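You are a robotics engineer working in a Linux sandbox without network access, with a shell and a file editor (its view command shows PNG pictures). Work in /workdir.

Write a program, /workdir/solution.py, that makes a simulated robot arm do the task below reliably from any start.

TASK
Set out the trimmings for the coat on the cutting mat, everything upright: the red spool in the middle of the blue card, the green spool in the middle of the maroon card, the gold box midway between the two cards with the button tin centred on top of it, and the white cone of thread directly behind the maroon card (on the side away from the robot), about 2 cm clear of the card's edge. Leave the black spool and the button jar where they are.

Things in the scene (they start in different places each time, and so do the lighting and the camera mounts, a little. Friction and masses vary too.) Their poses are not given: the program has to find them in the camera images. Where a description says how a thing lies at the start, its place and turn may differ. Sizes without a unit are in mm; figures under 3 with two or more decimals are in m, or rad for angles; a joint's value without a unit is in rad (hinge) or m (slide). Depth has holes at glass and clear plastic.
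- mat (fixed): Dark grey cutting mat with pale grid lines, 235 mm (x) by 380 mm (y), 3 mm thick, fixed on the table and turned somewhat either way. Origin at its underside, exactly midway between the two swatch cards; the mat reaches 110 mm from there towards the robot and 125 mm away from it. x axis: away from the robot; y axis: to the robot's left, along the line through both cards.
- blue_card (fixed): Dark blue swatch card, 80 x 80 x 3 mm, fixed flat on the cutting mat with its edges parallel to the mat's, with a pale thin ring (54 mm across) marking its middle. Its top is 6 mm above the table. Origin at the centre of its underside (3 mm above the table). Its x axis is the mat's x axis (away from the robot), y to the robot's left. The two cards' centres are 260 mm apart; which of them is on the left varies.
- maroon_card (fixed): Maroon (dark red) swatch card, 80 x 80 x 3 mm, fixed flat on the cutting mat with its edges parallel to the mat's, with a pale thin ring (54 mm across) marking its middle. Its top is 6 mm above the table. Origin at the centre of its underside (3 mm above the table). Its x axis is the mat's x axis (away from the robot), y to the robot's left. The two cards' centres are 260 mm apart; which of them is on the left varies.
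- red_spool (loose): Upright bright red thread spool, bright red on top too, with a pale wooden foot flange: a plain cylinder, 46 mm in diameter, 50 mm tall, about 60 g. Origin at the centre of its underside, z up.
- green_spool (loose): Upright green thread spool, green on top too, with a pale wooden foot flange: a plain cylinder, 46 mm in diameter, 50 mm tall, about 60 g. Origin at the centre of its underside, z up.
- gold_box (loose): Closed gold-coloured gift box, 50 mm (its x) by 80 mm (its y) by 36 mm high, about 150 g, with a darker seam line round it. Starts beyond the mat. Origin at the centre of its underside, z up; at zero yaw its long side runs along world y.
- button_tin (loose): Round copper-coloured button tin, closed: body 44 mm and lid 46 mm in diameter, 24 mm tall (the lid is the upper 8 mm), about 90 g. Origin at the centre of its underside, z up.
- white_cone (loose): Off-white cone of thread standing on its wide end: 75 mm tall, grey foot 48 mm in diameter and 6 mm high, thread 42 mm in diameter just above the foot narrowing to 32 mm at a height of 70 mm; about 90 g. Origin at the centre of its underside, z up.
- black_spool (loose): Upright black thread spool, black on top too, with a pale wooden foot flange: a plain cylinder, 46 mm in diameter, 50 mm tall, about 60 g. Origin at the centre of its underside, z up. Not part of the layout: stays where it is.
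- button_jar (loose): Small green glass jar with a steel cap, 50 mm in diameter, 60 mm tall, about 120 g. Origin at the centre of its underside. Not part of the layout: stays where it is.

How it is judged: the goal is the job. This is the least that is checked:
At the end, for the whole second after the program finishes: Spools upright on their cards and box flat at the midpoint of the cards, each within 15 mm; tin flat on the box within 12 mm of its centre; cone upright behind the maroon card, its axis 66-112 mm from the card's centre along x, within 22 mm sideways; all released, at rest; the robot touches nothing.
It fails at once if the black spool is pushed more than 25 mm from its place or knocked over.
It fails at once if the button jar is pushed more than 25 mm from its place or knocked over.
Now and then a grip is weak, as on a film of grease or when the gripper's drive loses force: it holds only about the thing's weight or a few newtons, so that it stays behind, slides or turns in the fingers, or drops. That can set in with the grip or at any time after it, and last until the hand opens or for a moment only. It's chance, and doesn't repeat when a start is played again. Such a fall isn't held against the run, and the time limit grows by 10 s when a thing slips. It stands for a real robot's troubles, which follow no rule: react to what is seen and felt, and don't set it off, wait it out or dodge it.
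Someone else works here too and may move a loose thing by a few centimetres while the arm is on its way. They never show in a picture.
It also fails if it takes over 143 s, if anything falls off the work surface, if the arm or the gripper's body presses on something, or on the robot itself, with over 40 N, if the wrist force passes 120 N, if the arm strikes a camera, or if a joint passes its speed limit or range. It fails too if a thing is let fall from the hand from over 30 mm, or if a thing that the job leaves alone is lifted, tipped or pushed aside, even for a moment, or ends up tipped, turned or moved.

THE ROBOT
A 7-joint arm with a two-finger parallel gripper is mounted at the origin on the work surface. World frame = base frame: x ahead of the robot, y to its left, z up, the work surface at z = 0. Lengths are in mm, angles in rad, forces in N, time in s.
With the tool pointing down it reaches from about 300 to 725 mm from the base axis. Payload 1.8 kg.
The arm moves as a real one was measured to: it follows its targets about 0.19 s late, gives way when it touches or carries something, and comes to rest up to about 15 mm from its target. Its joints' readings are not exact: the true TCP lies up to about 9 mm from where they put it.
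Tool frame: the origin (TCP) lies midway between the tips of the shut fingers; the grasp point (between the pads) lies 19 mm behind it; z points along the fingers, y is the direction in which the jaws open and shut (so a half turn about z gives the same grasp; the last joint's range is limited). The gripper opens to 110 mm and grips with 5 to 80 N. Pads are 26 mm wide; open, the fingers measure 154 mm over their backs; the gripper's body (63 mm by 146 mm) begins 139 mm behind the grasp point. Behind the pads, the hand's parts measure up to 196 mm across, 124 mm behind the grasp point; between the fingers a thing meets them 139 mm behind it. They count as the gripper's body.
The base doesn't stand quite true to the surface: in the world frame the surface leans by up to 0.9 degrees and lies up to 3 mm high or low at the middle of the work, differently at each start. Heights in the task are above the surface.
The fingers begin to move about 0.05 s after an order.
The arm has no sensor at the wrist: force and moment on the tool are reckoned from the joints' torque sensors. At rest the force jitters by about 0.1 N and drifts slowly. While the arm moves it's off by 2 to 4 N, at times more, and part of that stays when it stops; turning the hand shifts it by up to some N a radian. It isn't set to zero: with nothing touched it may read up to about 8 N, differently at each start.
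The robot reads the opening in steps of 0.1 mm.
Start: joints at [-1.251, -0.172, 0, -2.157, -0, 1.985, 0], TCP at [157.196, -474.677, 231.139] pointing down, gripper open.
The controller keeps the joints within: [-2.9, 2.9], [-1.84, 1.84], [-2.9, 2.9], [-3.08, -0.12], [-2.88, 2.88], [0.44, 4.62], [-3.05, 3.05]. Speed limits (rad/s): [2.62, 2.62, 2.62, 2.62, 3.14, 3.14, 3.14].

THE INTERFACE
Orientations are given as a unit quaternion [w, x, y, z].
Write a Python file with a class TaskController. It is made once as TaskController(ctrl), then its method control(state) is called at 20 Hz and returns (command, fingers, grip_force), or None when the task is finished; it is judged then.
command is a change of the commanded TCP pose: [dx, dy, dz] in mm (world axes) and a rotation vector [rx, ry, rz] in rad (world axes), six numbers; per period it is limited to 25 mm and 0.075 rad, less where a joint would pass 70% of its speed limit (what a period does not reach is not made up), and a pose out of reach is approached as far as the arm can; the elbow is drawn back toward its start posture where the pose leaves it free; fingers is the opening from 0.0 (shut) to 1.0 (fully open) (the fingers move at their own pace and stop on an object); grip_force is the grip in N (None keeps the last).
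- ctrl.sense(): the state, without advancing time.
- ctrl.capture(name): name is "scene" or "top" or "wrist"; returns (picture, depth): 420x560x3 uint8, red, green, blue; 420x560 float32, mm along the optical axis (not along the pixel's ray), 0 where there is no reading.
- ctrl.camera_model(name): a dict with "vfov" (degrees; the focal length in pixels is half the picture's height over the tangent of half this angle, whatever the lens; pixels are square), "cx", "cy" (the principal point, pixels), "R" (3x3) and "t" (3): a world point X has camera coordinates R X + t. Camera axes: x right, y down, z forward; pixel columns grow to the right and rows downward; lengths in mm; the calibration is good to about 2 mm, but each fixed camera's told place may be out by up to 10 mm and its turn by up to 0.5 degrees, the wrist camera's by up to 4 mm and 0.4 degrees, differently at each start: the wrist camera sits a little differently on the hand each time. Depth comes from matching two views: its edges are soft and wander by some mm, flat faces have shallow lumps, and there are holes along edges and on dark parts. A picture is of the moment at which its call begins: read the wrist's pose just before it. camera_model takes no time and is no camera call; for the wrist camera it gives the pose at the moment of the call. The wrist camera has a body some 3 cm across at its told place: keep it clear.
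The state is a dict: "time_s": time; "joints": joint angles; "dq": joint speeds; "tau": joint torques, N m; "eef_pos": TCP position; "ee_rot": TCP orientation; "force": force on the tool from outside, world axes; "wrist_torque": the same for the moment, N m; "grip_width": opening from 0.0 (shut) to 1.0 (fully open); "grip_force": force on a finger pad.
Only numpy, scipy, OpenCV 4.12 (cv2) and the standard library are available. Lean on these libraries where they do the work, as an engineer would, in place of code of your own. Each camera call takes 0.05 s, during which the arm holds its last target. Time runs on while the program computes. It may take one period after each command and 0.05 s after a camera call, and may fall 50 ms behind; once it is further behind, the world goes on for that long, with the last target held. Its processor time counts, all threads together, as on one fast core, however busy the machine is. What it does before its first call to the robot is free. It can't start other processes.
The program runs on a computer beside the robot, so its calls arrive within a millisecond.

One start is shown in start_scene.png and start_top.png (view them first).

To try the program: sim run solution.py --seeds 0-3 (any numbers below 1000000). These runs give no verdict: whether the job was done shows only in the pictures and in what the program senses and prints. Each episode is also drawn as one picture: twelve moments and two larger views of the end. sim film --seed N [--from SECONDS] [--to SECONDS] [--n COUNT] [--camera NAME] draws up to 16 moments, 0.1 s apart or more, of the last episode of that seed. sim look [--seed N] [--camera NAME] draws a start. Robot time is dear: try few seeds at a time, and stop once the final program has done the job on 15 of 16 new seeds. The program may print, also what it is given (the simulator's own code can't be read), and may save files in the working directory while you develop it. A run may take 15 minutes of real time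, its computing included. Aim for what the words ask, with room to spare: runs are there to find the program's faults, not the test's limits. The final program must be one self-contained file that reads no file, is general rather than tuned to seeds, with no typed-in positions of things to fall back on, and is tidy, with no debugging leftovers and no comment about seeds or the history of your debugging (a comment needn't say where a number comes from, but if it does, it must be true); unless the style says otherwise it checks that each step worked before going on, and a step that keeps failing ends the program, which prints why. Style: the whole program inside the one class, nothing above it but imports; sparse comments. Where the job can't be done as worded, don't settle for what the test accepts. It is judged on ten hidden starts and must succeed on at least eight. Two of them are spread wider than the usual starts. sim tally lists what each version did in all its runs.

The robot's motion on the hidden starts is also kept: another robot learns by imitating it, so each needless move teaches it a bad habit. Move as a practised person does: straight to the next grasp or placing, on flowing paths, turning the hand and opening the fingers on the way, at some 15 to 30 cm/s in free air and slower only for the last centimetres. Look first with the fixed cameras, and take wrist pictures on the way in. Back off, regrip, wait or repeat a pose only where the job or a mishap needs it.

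View /workdir/start_scene.png

View /workdir/start_top.png

```bash
cd /workdir; ls -la; sim --help; sim run --help; sim look --help; sim film --help; python3 -V; nproc
```

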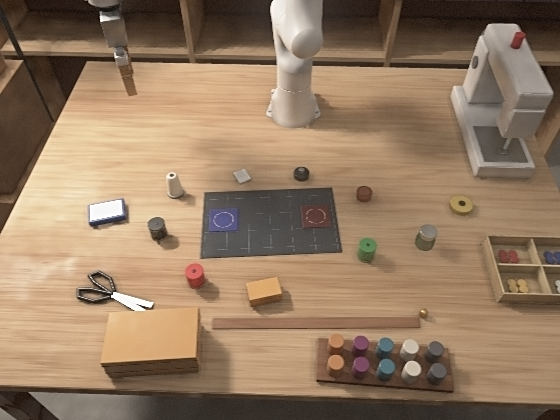

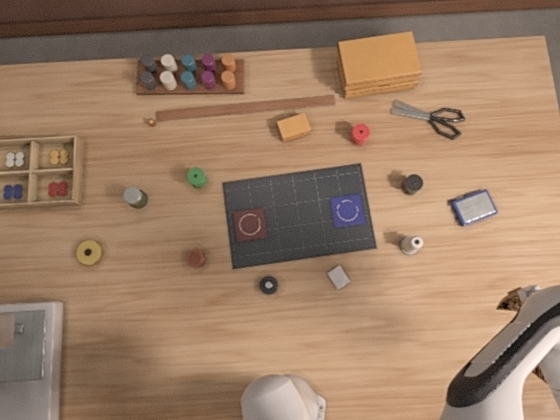

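```text
total 624
drwxr-xr-x  3 agent agent   4096 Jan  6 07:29 .
drwxr-xr-x 23 root  root    4096 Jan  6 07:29 ..
drwxr-xr-x  2 agent agent   4096 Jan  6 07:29 pics
-rw-r--r--  1 agent agent 309118 Jan  1  1970 start_scene.png
-rw-r--r--  1 agent agent 313877 Jan  1  1970 start_top.png
usage: sim [-h] {run,look,film,tally} ...

positional arguments:
  {run,look,film,tally}

options:
  -h, --help            show this help message and exit
usage: sim run [-h] [--seeds SEEDS] [--film] program

positional arguments:
  program

options:
  -h, --help     show this help message and exit
  --seeds SEEDS
  --film
usage: sim look [-h] [--seed SEED] [--camera CAMERA]

options:
  -h, --help       show this help message and exit
  --seed SEED
  --camera CAMERA
usage: sim film [-h] [--seed SEED] [--from START] [--to STOP] [--n N]
                [--camera CAMERA]

options:
  -h, --help       show this help message and exit
  --seed SEED
  --from START
  --to STOP
  --n N
  --camera CAMERA
Python 3.13.15
4
```

```bash
cd /workdir; mkdir -p dev data; cat > dev/cap.py <<'E'
import numpy as np, pickle, os, time
class TaskController:
    def __init__(s, ctrl):
        s.c=ctrl
        d={'state':ctrl.sense()}
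        for n in ('scene','top','wrist'):
            d[n]=(ctrl.camera_model(n),)+tuple(ctrl.capture(n))
        k=len(os.listdir('/workdir/data'))
        pickle.dump(d,open('/workdir/data/s%02d.pkl'%k,'wb'))
        print(k,d['state'])
        for n in ('scene','top','wrist'): print(n,d[n][0])
    def control(s,st): return None
E
sim run dev/cap.py --seeds 0-1; ls data pics; sim tally
```

```text
seed 0: ran (1.45 s)
  peaks (forces smoothed over 0.04 s; joint_speed as a share of its limit): {'wrist_N': 0.09, 'joint_speed': 0.0}
  printed:
    0 {'time_s': 0.0, 'joints': array([-1.25100262e+00, -1.72528287e-01,  2.11534990e-04, -2.15578994e+00,
           -9.21559720e-08,  1.98525836e+00,  1.92655692e-05]), 'dq': array([-0.00268105, -0.00102439, -0.00220946,  0.00025331,  0.00144499,
            0.00375175,  0.00046941]), 'tau': array([ -1.58699325, -28.62413583,  -1.74017197,  27.45207191,
             0.38694758,   3.4439725 ,   0.11863174]), 'eef_pos': array([ 157.4661379 , -475.17789375,  231.99552599]), 'ee_rot': array([ 5.99200165e-04,  8.10724685e-01, -5.85426757e-01,  7.98743632e-04]), 'force': array([ 2.10255577,  2.43826406, -3.98184525]), 'wrist_torque': array([ 0.39247043, -0.15466048,  0.11129725]), 'grip_force': 0.0, 'grip_width': 0.9995294117647058}
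    scene {'vfov': 46.51934143323248, 'cx': 282.92370660493157, 'cy': 212.46700589138223, 'R': array([[ 0.01025983,  0.99981103,  0.01651172],
           [ 0.77996568,  0.00233146, -0.62581794],
           [-0.62573818,  0.01929936, -0.77979438]]), 't': array([ -11.23449616, -346.27318529, 1668.63151823])}
    top {'vfov': 49.89501190144456, 'cx': 281.78726963580397, 'cy': 207.59896801241484, 'R': array([[-0.02770204, -0.99955726, -0.01085685],
           [-0.97635952,  0.02938511, -0.21414623],
           [ 0.21437045,  0.0046679 , -0.97674128]]), 't': array([7.29394857e-01, 4.91014827e+02, 1.07668081e+03])}
    wrist {'vfov': 67.68613934812528, 'cx': 283.9079423737059, 'cy': 214.66601535338472, 'R': array([[-9.49203149e-01, -3.14663913e-01, -5.72266893e-05],
           [-3.06440815e-01,  9.24356328e-01,  2.27287057e-01],
           [-7.14661369e-02,  2.15759127e-01, -9.73827803e-01]]), 't': array([  6.96013163, 459.12881945, 573.60333716])}
seed 1: ran (1.45 s)
  peaks (forces smoothed over 0.04 s; joint_speed as a share of its limit): {'wrist_N': 0.08, 'joint_speed': 0.0}
  printed:
    1 {'time_s': 0.0, 'joints': array([-1.25099800e+00, -1.72522739e-01,  1.65396042e-04, -2.15580514e+00,
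            3.25127426e-06,  1.98528947e+00, -5.21030036e-06]), 'dq': array([-0.00229292,  0.00037103,  0.00303975,  0.00198852,  0.00146836,
            0.00147701,  0.00031884]), 'tau': array([ 9.07360576e-01, -2.76570529e+01,  8.40532827e-01,  2.48025208e+01,
            8.62026335e-01,  2.31648541e+00, -1.29066496e-02]), 'eef_pos': array([ 157.44958257, -475.18737126,  231.98831349]), 'ee_rot': array([ 5.97808604e-04,  8.10719496e-01, -5.85433935e-01,  8.06141402e-04]), 'force': array([-0.07972894, -3.46727708, -1.05760677]), 'wrist_torque': array([-0.00257435, -0.00198234, -0.01464314]), 'grip_force': 0.0, 'grip_width': 0.9995294117647058}
    scene {'vfov': 46.51934143323248, 'cx': 282.92370660493157, 'cy': 212.46700589138223, 'R': array([[ 0.04208509,  0.99909741,  0.00576282],
           [ 0.7631902 , -0.0284244 , -0.64554843],
           [-0.64480195,  0.03156609, -0.7636976 ]]), 't': array([ -29.26443631, -351.72918004, 1647.27491974])}
    top {'vfov': 49.89501190144456, 'cx': 281.78726963580397, 'cy': 207.59896801241484, 'R': array([[-0.03966196, -0.99916489, -0.009821  ],
           [-0.97699403,  0.04083933, -0.20931991],
           [ 0.20954619,  0.00129303, -0.9777979 ]]), 't': array([  24.70742757,  480.00372773, 1099.39455023])}
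    wrist {'vfov': 67.68613934812528, 'cx': 283.9079423737059, 'cy': 214.66601535338472, 'R': array([[-9.49214433e-01, -3.14629872e-01, -6.23200334e-05],
           [-3.06408844e-01,  9.24367197e-01,  2.27285954e-01],
           [-7.14533439e-02,  2.15762203e-01, -9.73828061e-01]]), 't': array([  6.95881469, 459.12586843, 573.60961804])}
2 run
data:
s00.pkl
s01.pkl

pics:
version 1, dev/cap.py: 2 runs, on seeds 0-1; peak wrist force 0 N, highest fall 0 mm, largest shift of a thing to be left alone 0 mm
The program as it stands hasn't run.
```

```bash
cd /workdir; sed -i '/for n in .*print/d; s/print(k,d\[.state.\])/print(k)/' dev/cap.py; sim run dev/cap.py --seeds 2-11 | grep -v peaks | tr '\n' ' '; ls pics
cat > dev/v.py <<'E'
import pickle,cv2,numpy as np
D=[pickle.load(open('data/s%02d.pkl'%k,'rb')) for k in range(12)]
for n in('top','scene'):
    cv2.imwrite('pics/all_%s.png'%n,np.vstack([np.hstack([D[r*3+c][n][1] for c in range(3)]) for r in range(4)])[...,::-1])
d=D[0]
o=[]
for n in('top','scene','wrist'):
    m,im,z=d[n]; v,u=np.mgrid[:420,:560]; f=210/np.tan(np.radians(m['vfov']/2))
    P=(np.stack([(u-m['cx'])/f*z,(v-m['cy'])/f*z,z],-1)-m['t'])@m['R']
    h=cv2.applyColorMap(np.clip((P[...,2]+20)*2.3,0,255).astype('u1'),cv2.COLORMAP_TURBO); h[z==0]=0
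    o.append(np.hstack([im[...,::-1],h]))
cv2.imwrite('pics/d.png',cv2.resize(np.vstack(o),None,fx=1.5,fy=1.5))
E
python3 dev/v.py
```

View /workdir/pics/all_top.png

View /workdir/pics/d.png

```text
seed 2: ran (1.45 s)   printed:     2 seed 3: ran (1.45 s)   printed:     4 seed 4: ran (1.45 s)   printed:     5 seed 5: ran (1.45 s)   printed:     3 seed 6: ran (1.45 s)   printed:     8 seed 7: ran (1.45 s)   printed:     6 seed 8: ran (1.45 s)   printed:     7 seed 9: ran (1.45 s)   printed:     9 seed 10: ran (1.45 s)   printed:     10 seed 11: ran (1.45 s)   printed:     11 10 run
```

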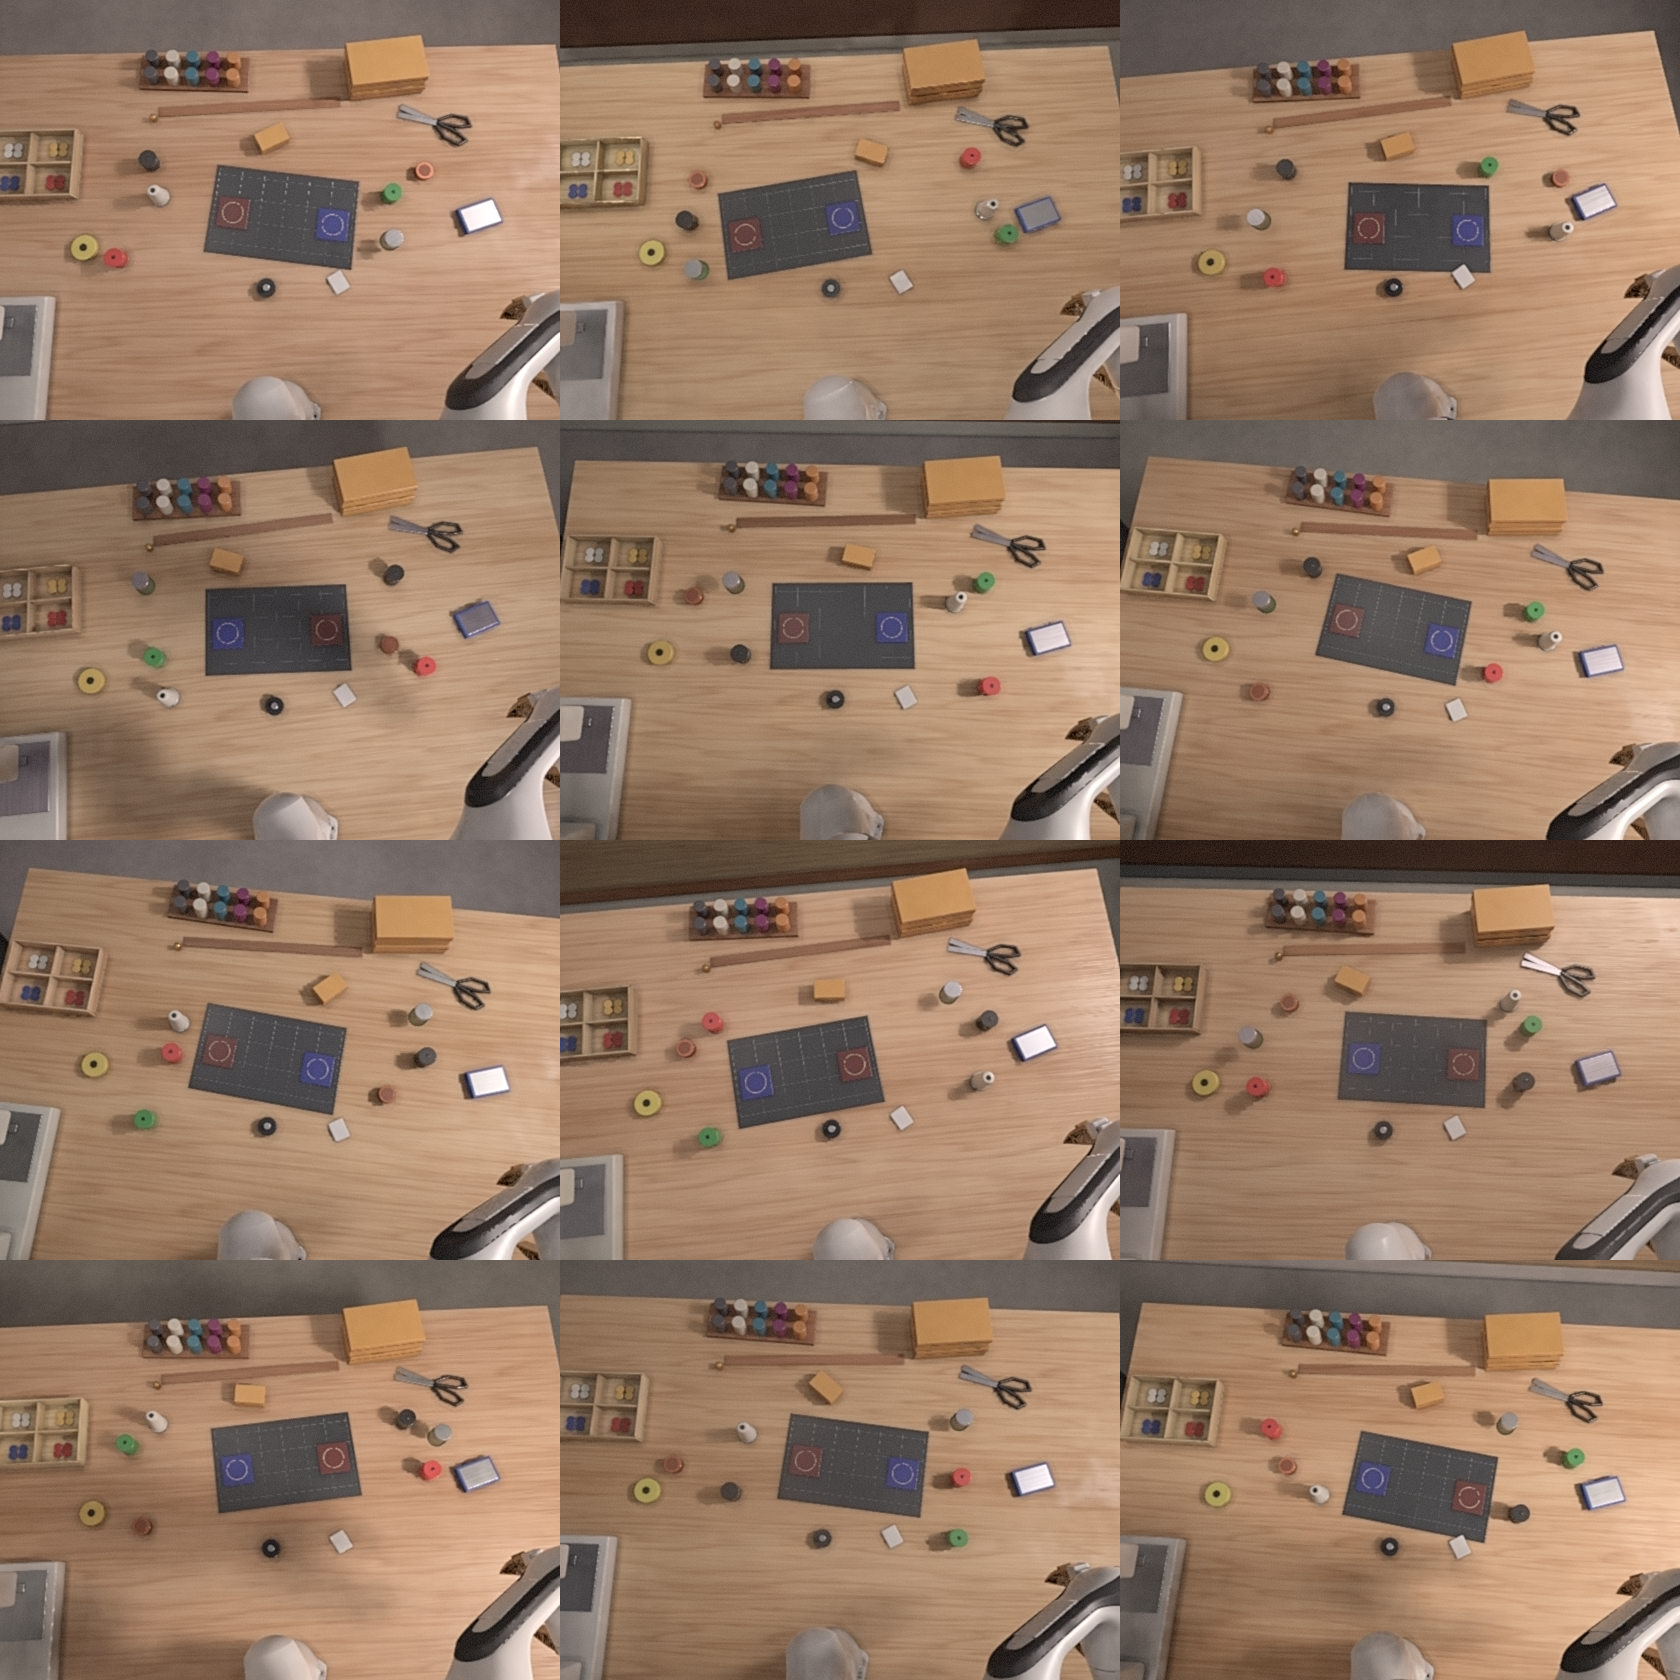

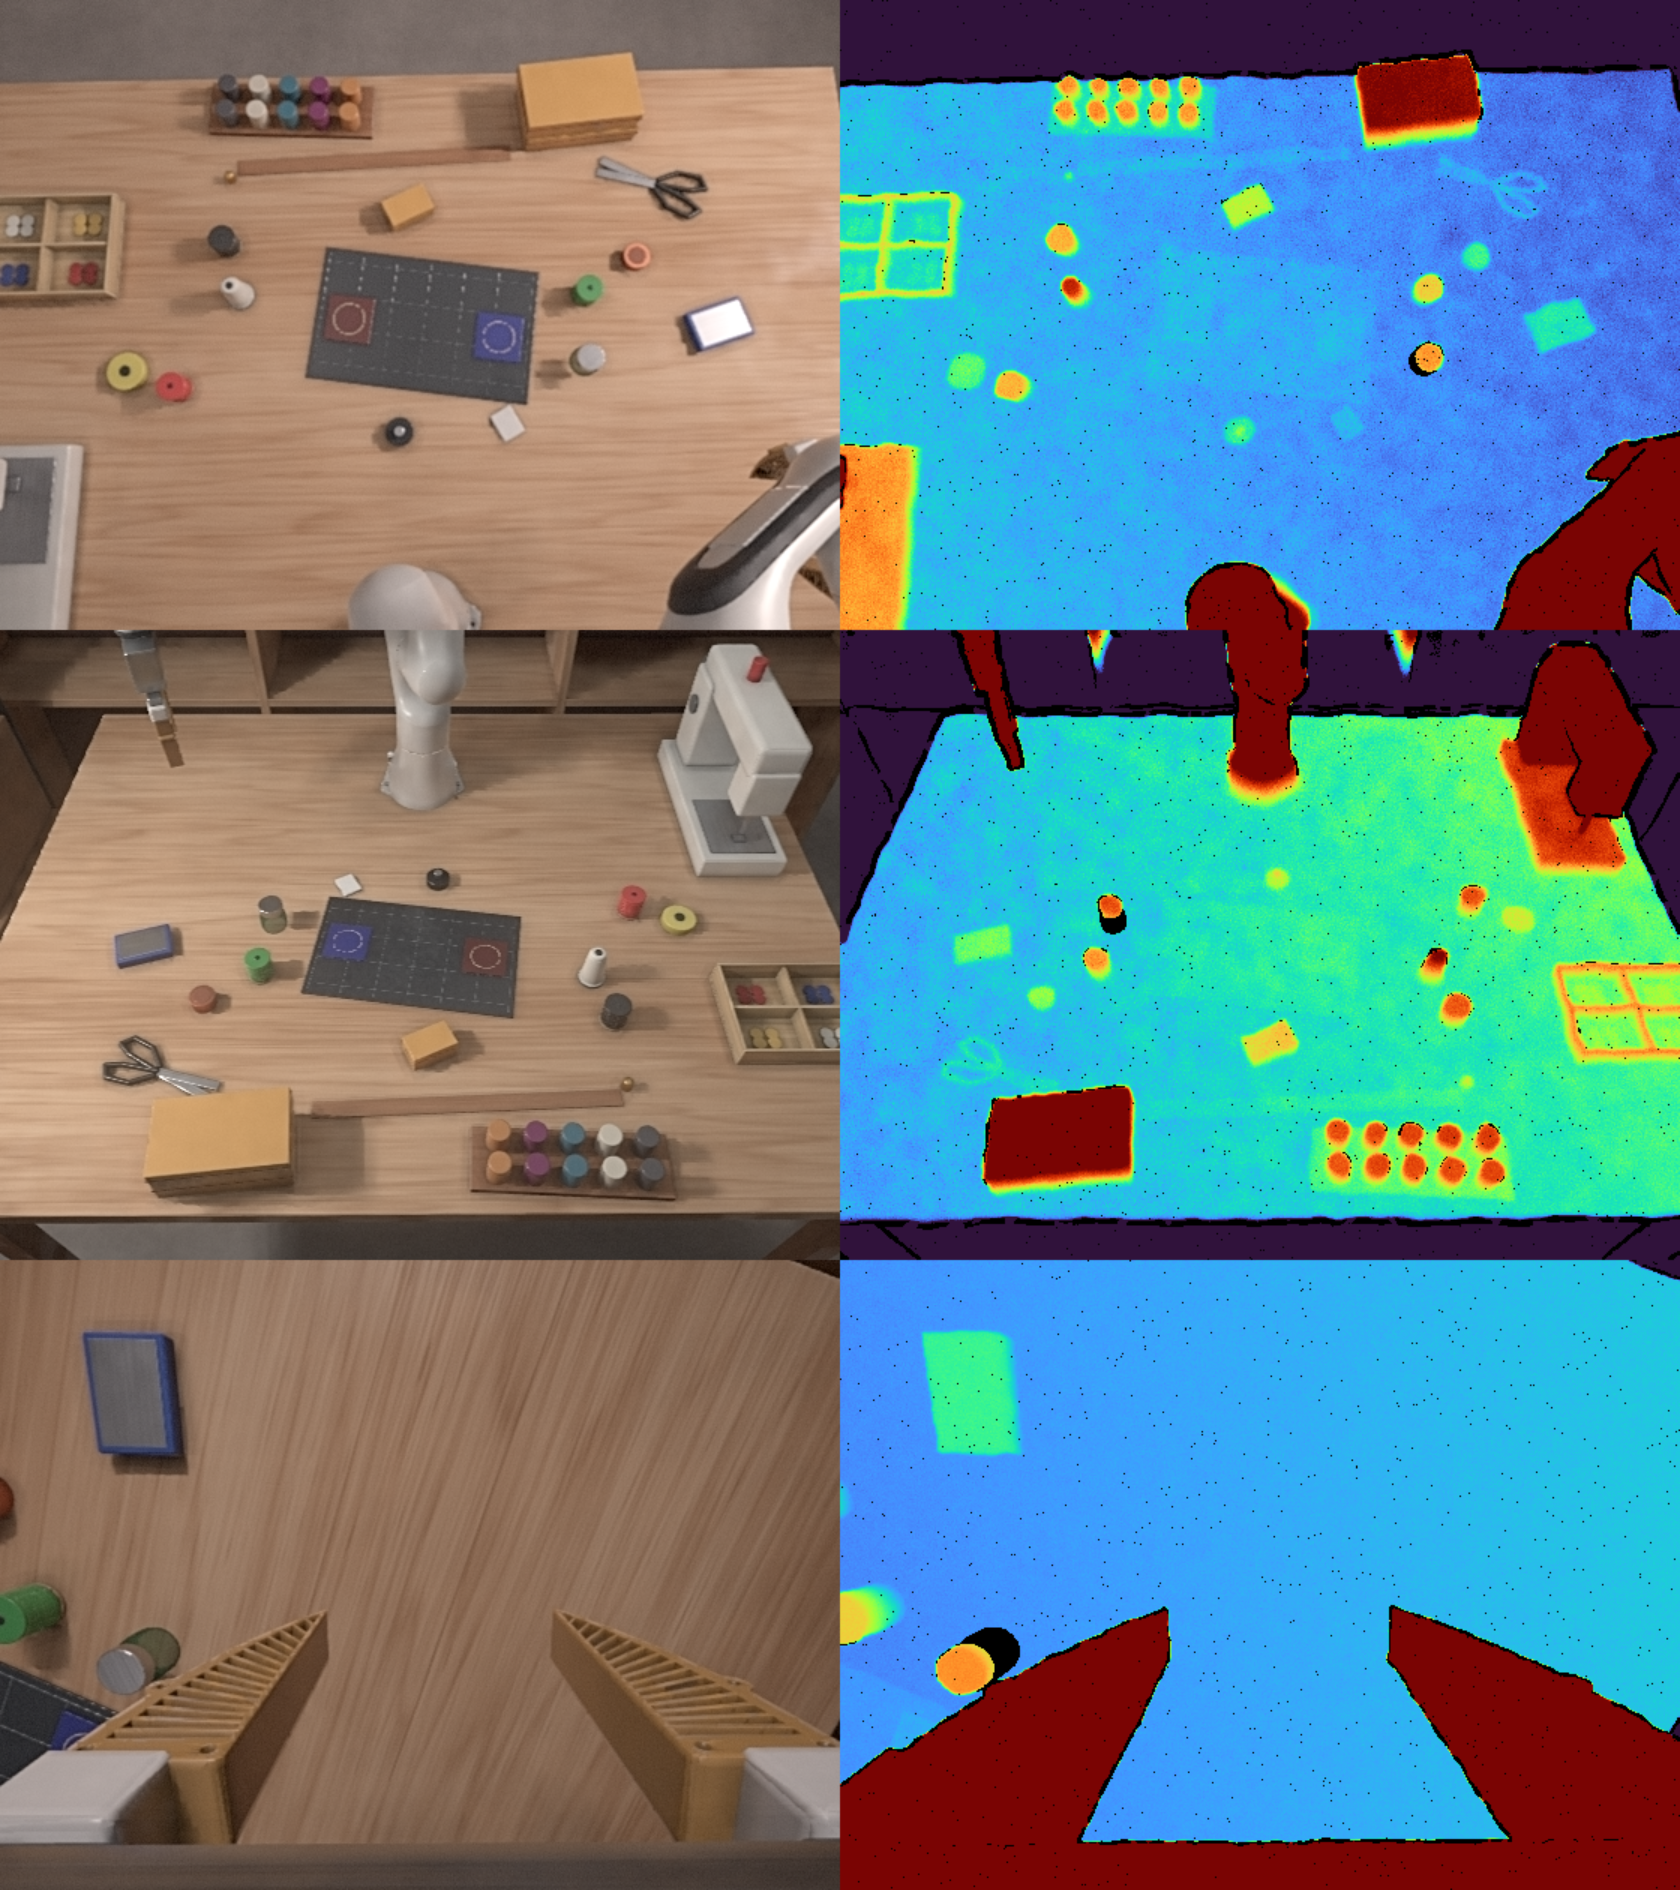

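```bash
cd /workdir; cat > dev/g.py <<'E'
import pickle,cv2,numpy as np
from scipy.spatial.transform import Rotation as Ro
np.set_printoptions(precision=2,suppress=True,linewidth=160)
D=[pickle.load(open('data/s%02d.pkl'%k,'rb')) for k in range(12)]
def cloud(m,z):
    v,u=np.mgrid[:420,:560]; f=210/np.tan(np.radians(m['vfov']/2))
    return (np.stack([(u-m['cx'])/f*z,(v-m['cy'])/f*z,z],-1)-m['t'])@m['R']
for k,d in enumerate(D):
    s=d['state'];q=s['ee_rot'];R=Ro.from_quat([*q[1:],q[0]]).as_matrix()
    m,im,z=d['wrist']
    if k==0:
        print(R);print('cam pos tool',R.T@(-m['R'].T@m['t']-s['eef_pos']));print(m['R']@R)
        for n in('top','scene'): print(-d[n][0]['R'].T@d[n][0]['t'])
    T=(cloud(m,z)-s['eef_pos'])@R
    F=T[(z>0)&(T[...,2]<30)]
    if k==0:
      for z0 in range(0,-150,-10):
        g=F[(F[:,2]>z0-5)&(F[:,2]<z0+5)&(F[:,1]>0)]
        if len(g):print(z0,len(g),np.percentile(g[:,0],[1,99]),np.percentile(g[:,1],[1,99]))
    o=[]
    for sg in(1,-1):
        g=F[(F[:,2]>-40)&(F[:,2]<-10)&(F[:,1]*sg>0)]
        o+=[*np.percentile(g[:,0],[2,98]),np.percentile(g[:,1]*sg,20),np.percentile(F[F[:,1]*sg>0][:,2],99.9)]
    print(k,np.array(o))
for k,d in enumerate(D):
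  o=[]
  for n in('top','scene','wrist'):
    m,im,z=d[n];P=cloud(m,z)
    ok=(z>0)&(abs(P[...,2])<30)
    if n!='wrist': ok&=(P[...,0]>200)&(P[...,0]<750)&(abs(P[...,1])<500)
    g=P[ok];A=np.c_[g[:,0]-500,g[:,1],np.ones(len(g))];w=np.ones(len(g),bool)
    for t in(10,5,3,3):
        c=np.linalg.lstsq(A[w],g[w,2],rcond=None)[0];r=g[:,2]-A@c;w=abs(r)<t
    o+=[c[0]*57.3,c[1]*57.3,c[2],r[w].std()]
    if n=='top': H=P[...,2]-(c[0]*(P[...,0]-500)+c[1]*P[...,1]+c[2]);Pt=P;it=im;zt=z
  print(k,np.array(o))
  if k<4:
    mk=((H>13)&(zt>0)&(Pt[...,0]>200)&(Pt[...,0]<800)&(abs(Pt[...,1])<550)).astype('u1')
    N,L,S,C=cv2.connectedComponentsWithStats(mk)
    for i in range(1,N):
        if 60<S[i,4]<1200:
            s=L==i;h=np.percentile(H[s],85);t=s&(H>h-5)
            col=np.median(it[t],0)
            print('   ',Pt[t][:,:2].mean(0),'h %.1f'%h,S[i,4],t.sum(),col,cv2.cvtColor(col.astype('u1')[None,None],cv2.COLOR_RGB2HSV)[0,0])
E
python3 dev/g.py
```

```text
[[ 0.31 -0.95  0.  ]
 [-0.95 -0.31 -0.  ]
 [ 0.    0.   -1.  ]]
cam pos tool [  77.34   -6.99 -222.09]
[[ 0.    1.    0.  ]
 [-0.97  0.   -0.23]
 [-0.23 -0.    0.97]]
[ 248.62  -18.73 1156.8 ]
[1314.32  -20.16 1084.67]
0 33 [-103.95   12.13] [ 54.06 111.5 ]
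-10 171 [-30.25  12.92] [53.51 94.94]
-20 252 [-51.84  12.51] [ 53.68 101.76]
-30 339 [-19.06  12.58] [53.66 80.98]
-40 408 [-22.61  12.6 ] [53.81 88.91]
-50 497 [-16.84  12.5 ] [ 53.99 113.86]
-60 634 [-19.22  12.86] [ 53.95 102.23]
-70 820 [-15.04  12.91] [ 54.02 110.7 ]
-80 1026 [-23.23  12.97] [54.2  94.36]
-90 1337 [-15.58  13.11] [54.2  96.94]
-100 1574 [-14.83  13.11] [54.35 95.93]
-110 1994 [-13.38  13.12] [54.17 93.42]
-120 3273 [-11.46  14.32] [54.34 91.92]
-130 2980 [-8.59 14.84] [55.7  85.79]
-140 1579 [ 0.56 14.86] [24.39 78.17]
0 [-23.06  12.55  54.08   9.44 -22.43  12.06  55.6   15.41]
1 [-17.53  12.85  50.61   8.99 -17.19  12.38  59.52   7.98]
2 [-26.44  11.1   54.46  10.75 -27.34  11.46  55.71   9.61]
3 [-18.42  17.46  54.3    9.03 -25.67  17.72  55.41   0.07]
4 [-26.28  14.61  53.2   19.97 -21.38  14.62  56.35   3.37]
5 [-12.51  15.35  53.53  18.08 -24.77  14.76  56.48   4.5 ]
6 [-15.55  14.56  52.52   7.02 -25.04  13.89  57.45  10.08]
7 [-19.92  12.94  52.15  15.08 -23.51  13.21  57.81   9.39]
8 [-16.03  13.92  54.66  11.13 -29.92  13.91  55.43   7.46]
9 [-14.34  14.45  55.26  12.64 -15.81  14.65  54.94   8.29]
10 [-23.72  12.33  50.85   4.47 -22.27  12.08  59.2   12.64]
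11 [-14.71  11.47  54.5   13.63 -20.24  11.28  54.79   2.71]
0 [-0.07  0.57  2.96  1.6  -0.4   0.82 15.98  1.62 -0.69 -0.37 -2.1   0.9 ]
    [ 798.04 -227.11] h 42.4 116 36 [152.  105.   68.5] [ 13 141 152]
    [687.21  10.41] h 37.8 640 408 [203. 151.  98.] [ 15 132 203]
    [622.98 527.2 ] h 38.0 633 238 [177. 146. 118.] [ 14  85 177]
    [629.17 329.54] h 50.4 381 213 [72. 65. 61.] [11 39 72]
    [ 586.6  -387.83] h 25.8 244 160 [174.  110.5  90. ] [  7 123 174]
    [537.6  301.93] h 73.4 311 80 [190.  174.5 164. ] [ 12  35 190]
    [ 523.68 -293.63] h 50.9 350 188 [108. 150. 102.] [ 56  82 150]
    [ 461.7  -511.59] h 22.4 846 662 [255. 246. 247.] [177   9 255]
    [ 406.62 -281.3 ] h 60.4 290 196 [177. 167. 164.] [  7  19 177]
    [410.84 489.75] h 20.6 434 361 [183. 162.  99.] [ 23 117 183]
    [379.93 402.47] h 49.0 412 230 [177.  77.  73.] [  1 150 177]
    [296.75  30.84] h 22.5 243 128 [69.5 63.5 61. ] [ 8 30 69]
1 [-0.9   0.36 -5.87  1.6  -0.69  0.19 -1.76  1.6  -1.62 -0.96 -7.99  0.87]
    [ 794.7  -235.77] h 86.4 882 178 [178.5 133.   88. ] [ 15 129 178]
    [608.39 536.29] h 38.2 495 187 [158. 130.  99.] [ 16  95 158]
    [638.88 -79.2 ] h 37.2 633 392 [192. 142.  94.] [ 15 130 192]
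    [ 609.09 -340.35] h 49.6 309 147 [178.  79.  74.] [  1 149 178]
    [581.23 389.25] h 24.2 223 153 [140.  89.  72.] [  7 124 140]
    [ 471.2  -369.35] h 74.6 307 87 [174. 153. 141.] [ 11  48 174]
    [ 453.91 -506.14] h 22.2 885 688 [131. 124. 124.] [  0  14 131]
    [470.32 410.39] h 51.9 359 180 [69. 62. 58.] [11 41 69]
    [ 399.93 -411.33] h 50.5 372 200 [ 87. 124.  81.] [ 56  88 124]
    [391.26 501.81] h 21.3 416 304 [184. 166. 102.] [ 23 114 184]
    [341.39 377.31] h 62.4 321 213 [138. 130. 127.] [  8  20 138]
    [281.3   41.73] h 23.7 255 107 [77. 69. 69.] [ 0 26 77]
    [ 237.33 -423.7 ] h 361.0 469 86 [140.5 122.5 111.5] [ 11  53 140]
2 [  0.32   0.64   7.72   1.6   -0.02   0.98  -8.54   1.61  -0.96  -0.48 -12.01   0.93]
    [667.99 -17.11] h 36.8 601 378 [187. 136.  87.] [ 15 136 187]
    [630.95 525.19] h 38.9 634 229 [179. 146. 117.] [ 14  88 179]
    [630.42 281.35] h 50.9 345 174 [71. 64. 61.] [ 9 36 71]
    [ 582.71 -250.16] h 49.0 297 154 [ 92. 135.  86.] [ 56  93 135]
    [ 538.52 -440.79] h 23.8 196 142 [157. 102.  84.] [  7 119 157]
    [ 464.82 -509.69] h 22.4 739 607 [217. 205. 206.] [178  14 217]
    [502.38 358.07] h 60.2 284 170 [172. 160. 157.] [  6  22 172]
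    [ 394.56 -408.36] h 74.5 311 90 [173.5 153.  138. ] [ 13  52 173]
    [406.54 488.65] h 20.1 429 359 [169. 141.  87.] [ 20 124 169]
    [350.94 324.64] h 49.6 351 195 [169.  70.  67.] [  1 154 169]
    [296.33  33.65] h 22.5 234 112 [51.5 44.5 44. ] [ 0 35 51]
3 [ -0.06   0.77  -6.68   1.6   -0.22   0.46   5.25   1.61  -0.99  -0.31 -10.73   0.9 ]
    [ 796.62 -247.37] h 82.5 595 130 [189. 138.  90.] [ 15 134 189]
    [682.66 117.64] h 37.1 612 394 [157. 115.  76.] [ 14 132 157]
    [ 595.81 -317.67] h 49.8 333 163 [67. 61. 58.] [10 34 67]
    [622.75 523.32] h 37.9 624 231 [154. 125. 101.] [ 14  88 154]
    [641.81 339.03] h 61.7 272 153 [104.  94.  96.] [174  25 104]
    [ 455.55 -510.7 ] h 23.0 800 631 [116. 107. 115.] [153  20 116]
    [ 412.16 -278.78] h 26.7 244 166 [127.  80.  64.] [  8 126 127]
    [439.19 317.23] h 50.7 351 190 [ 81. 123.  78.] [ 58  93 123]
    [ 346.88 -356.68] h 51.4 365 195 [201.  89.  86.] [  1 146 201]
    [402.93 487.07] h 20.0 436 380 [175. 147.  91.] [ 20 122 175]
    [340.72 291.09] h 74.6 286 86 [187.  173.5 164.5] [ 12  31 187]
    [290.46  30.29] h 23.8 224 96 [57.  50.5 52. ] [171  31  57]
4 [ 0.77 -0.06  2.24  1.6   1.01  0.07 -0.57  1.61  0.03 -0.63 -6.65  0.89]
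5 [-0.54 -0.01 -6.13  1.6  -0.81 -0.2  14.8   1.61 -1.43 -1.05 -8.84  0.88]
6 [ 0.79  0.68  1.53  1.6   0.04  0.78  8.11  1.6  -0.71 -0.15 -5.76  0.88]
7 [ -0.35  -0.15   9.78   1.6   -0.06  -0.38  -7.01   1.6   -1.47  -1.1  -10.74   0.87]
8 [-0.55 -0.14  6.69  1.59 -0.39  0.25  4.8   1.61 -1.49 -0.72 -2.21  0.89]
9 [ -0.42  -0.37  -1.51   1.6   -0.42   0.01  -0.36   1.62  -1.53  -1.59 -12.21   0.88]
10 [-0.69  0.69 -6.27  1.6  -0.33  0.6   1.52  1.62 -1.36 -0.63 -8.66  0.9 ]
11 [  0.04  -0.38  -4.75   1.6    0.11  -0.44  -5.27   1.62  -0.95  -1.33 -14.89   0.92]
```

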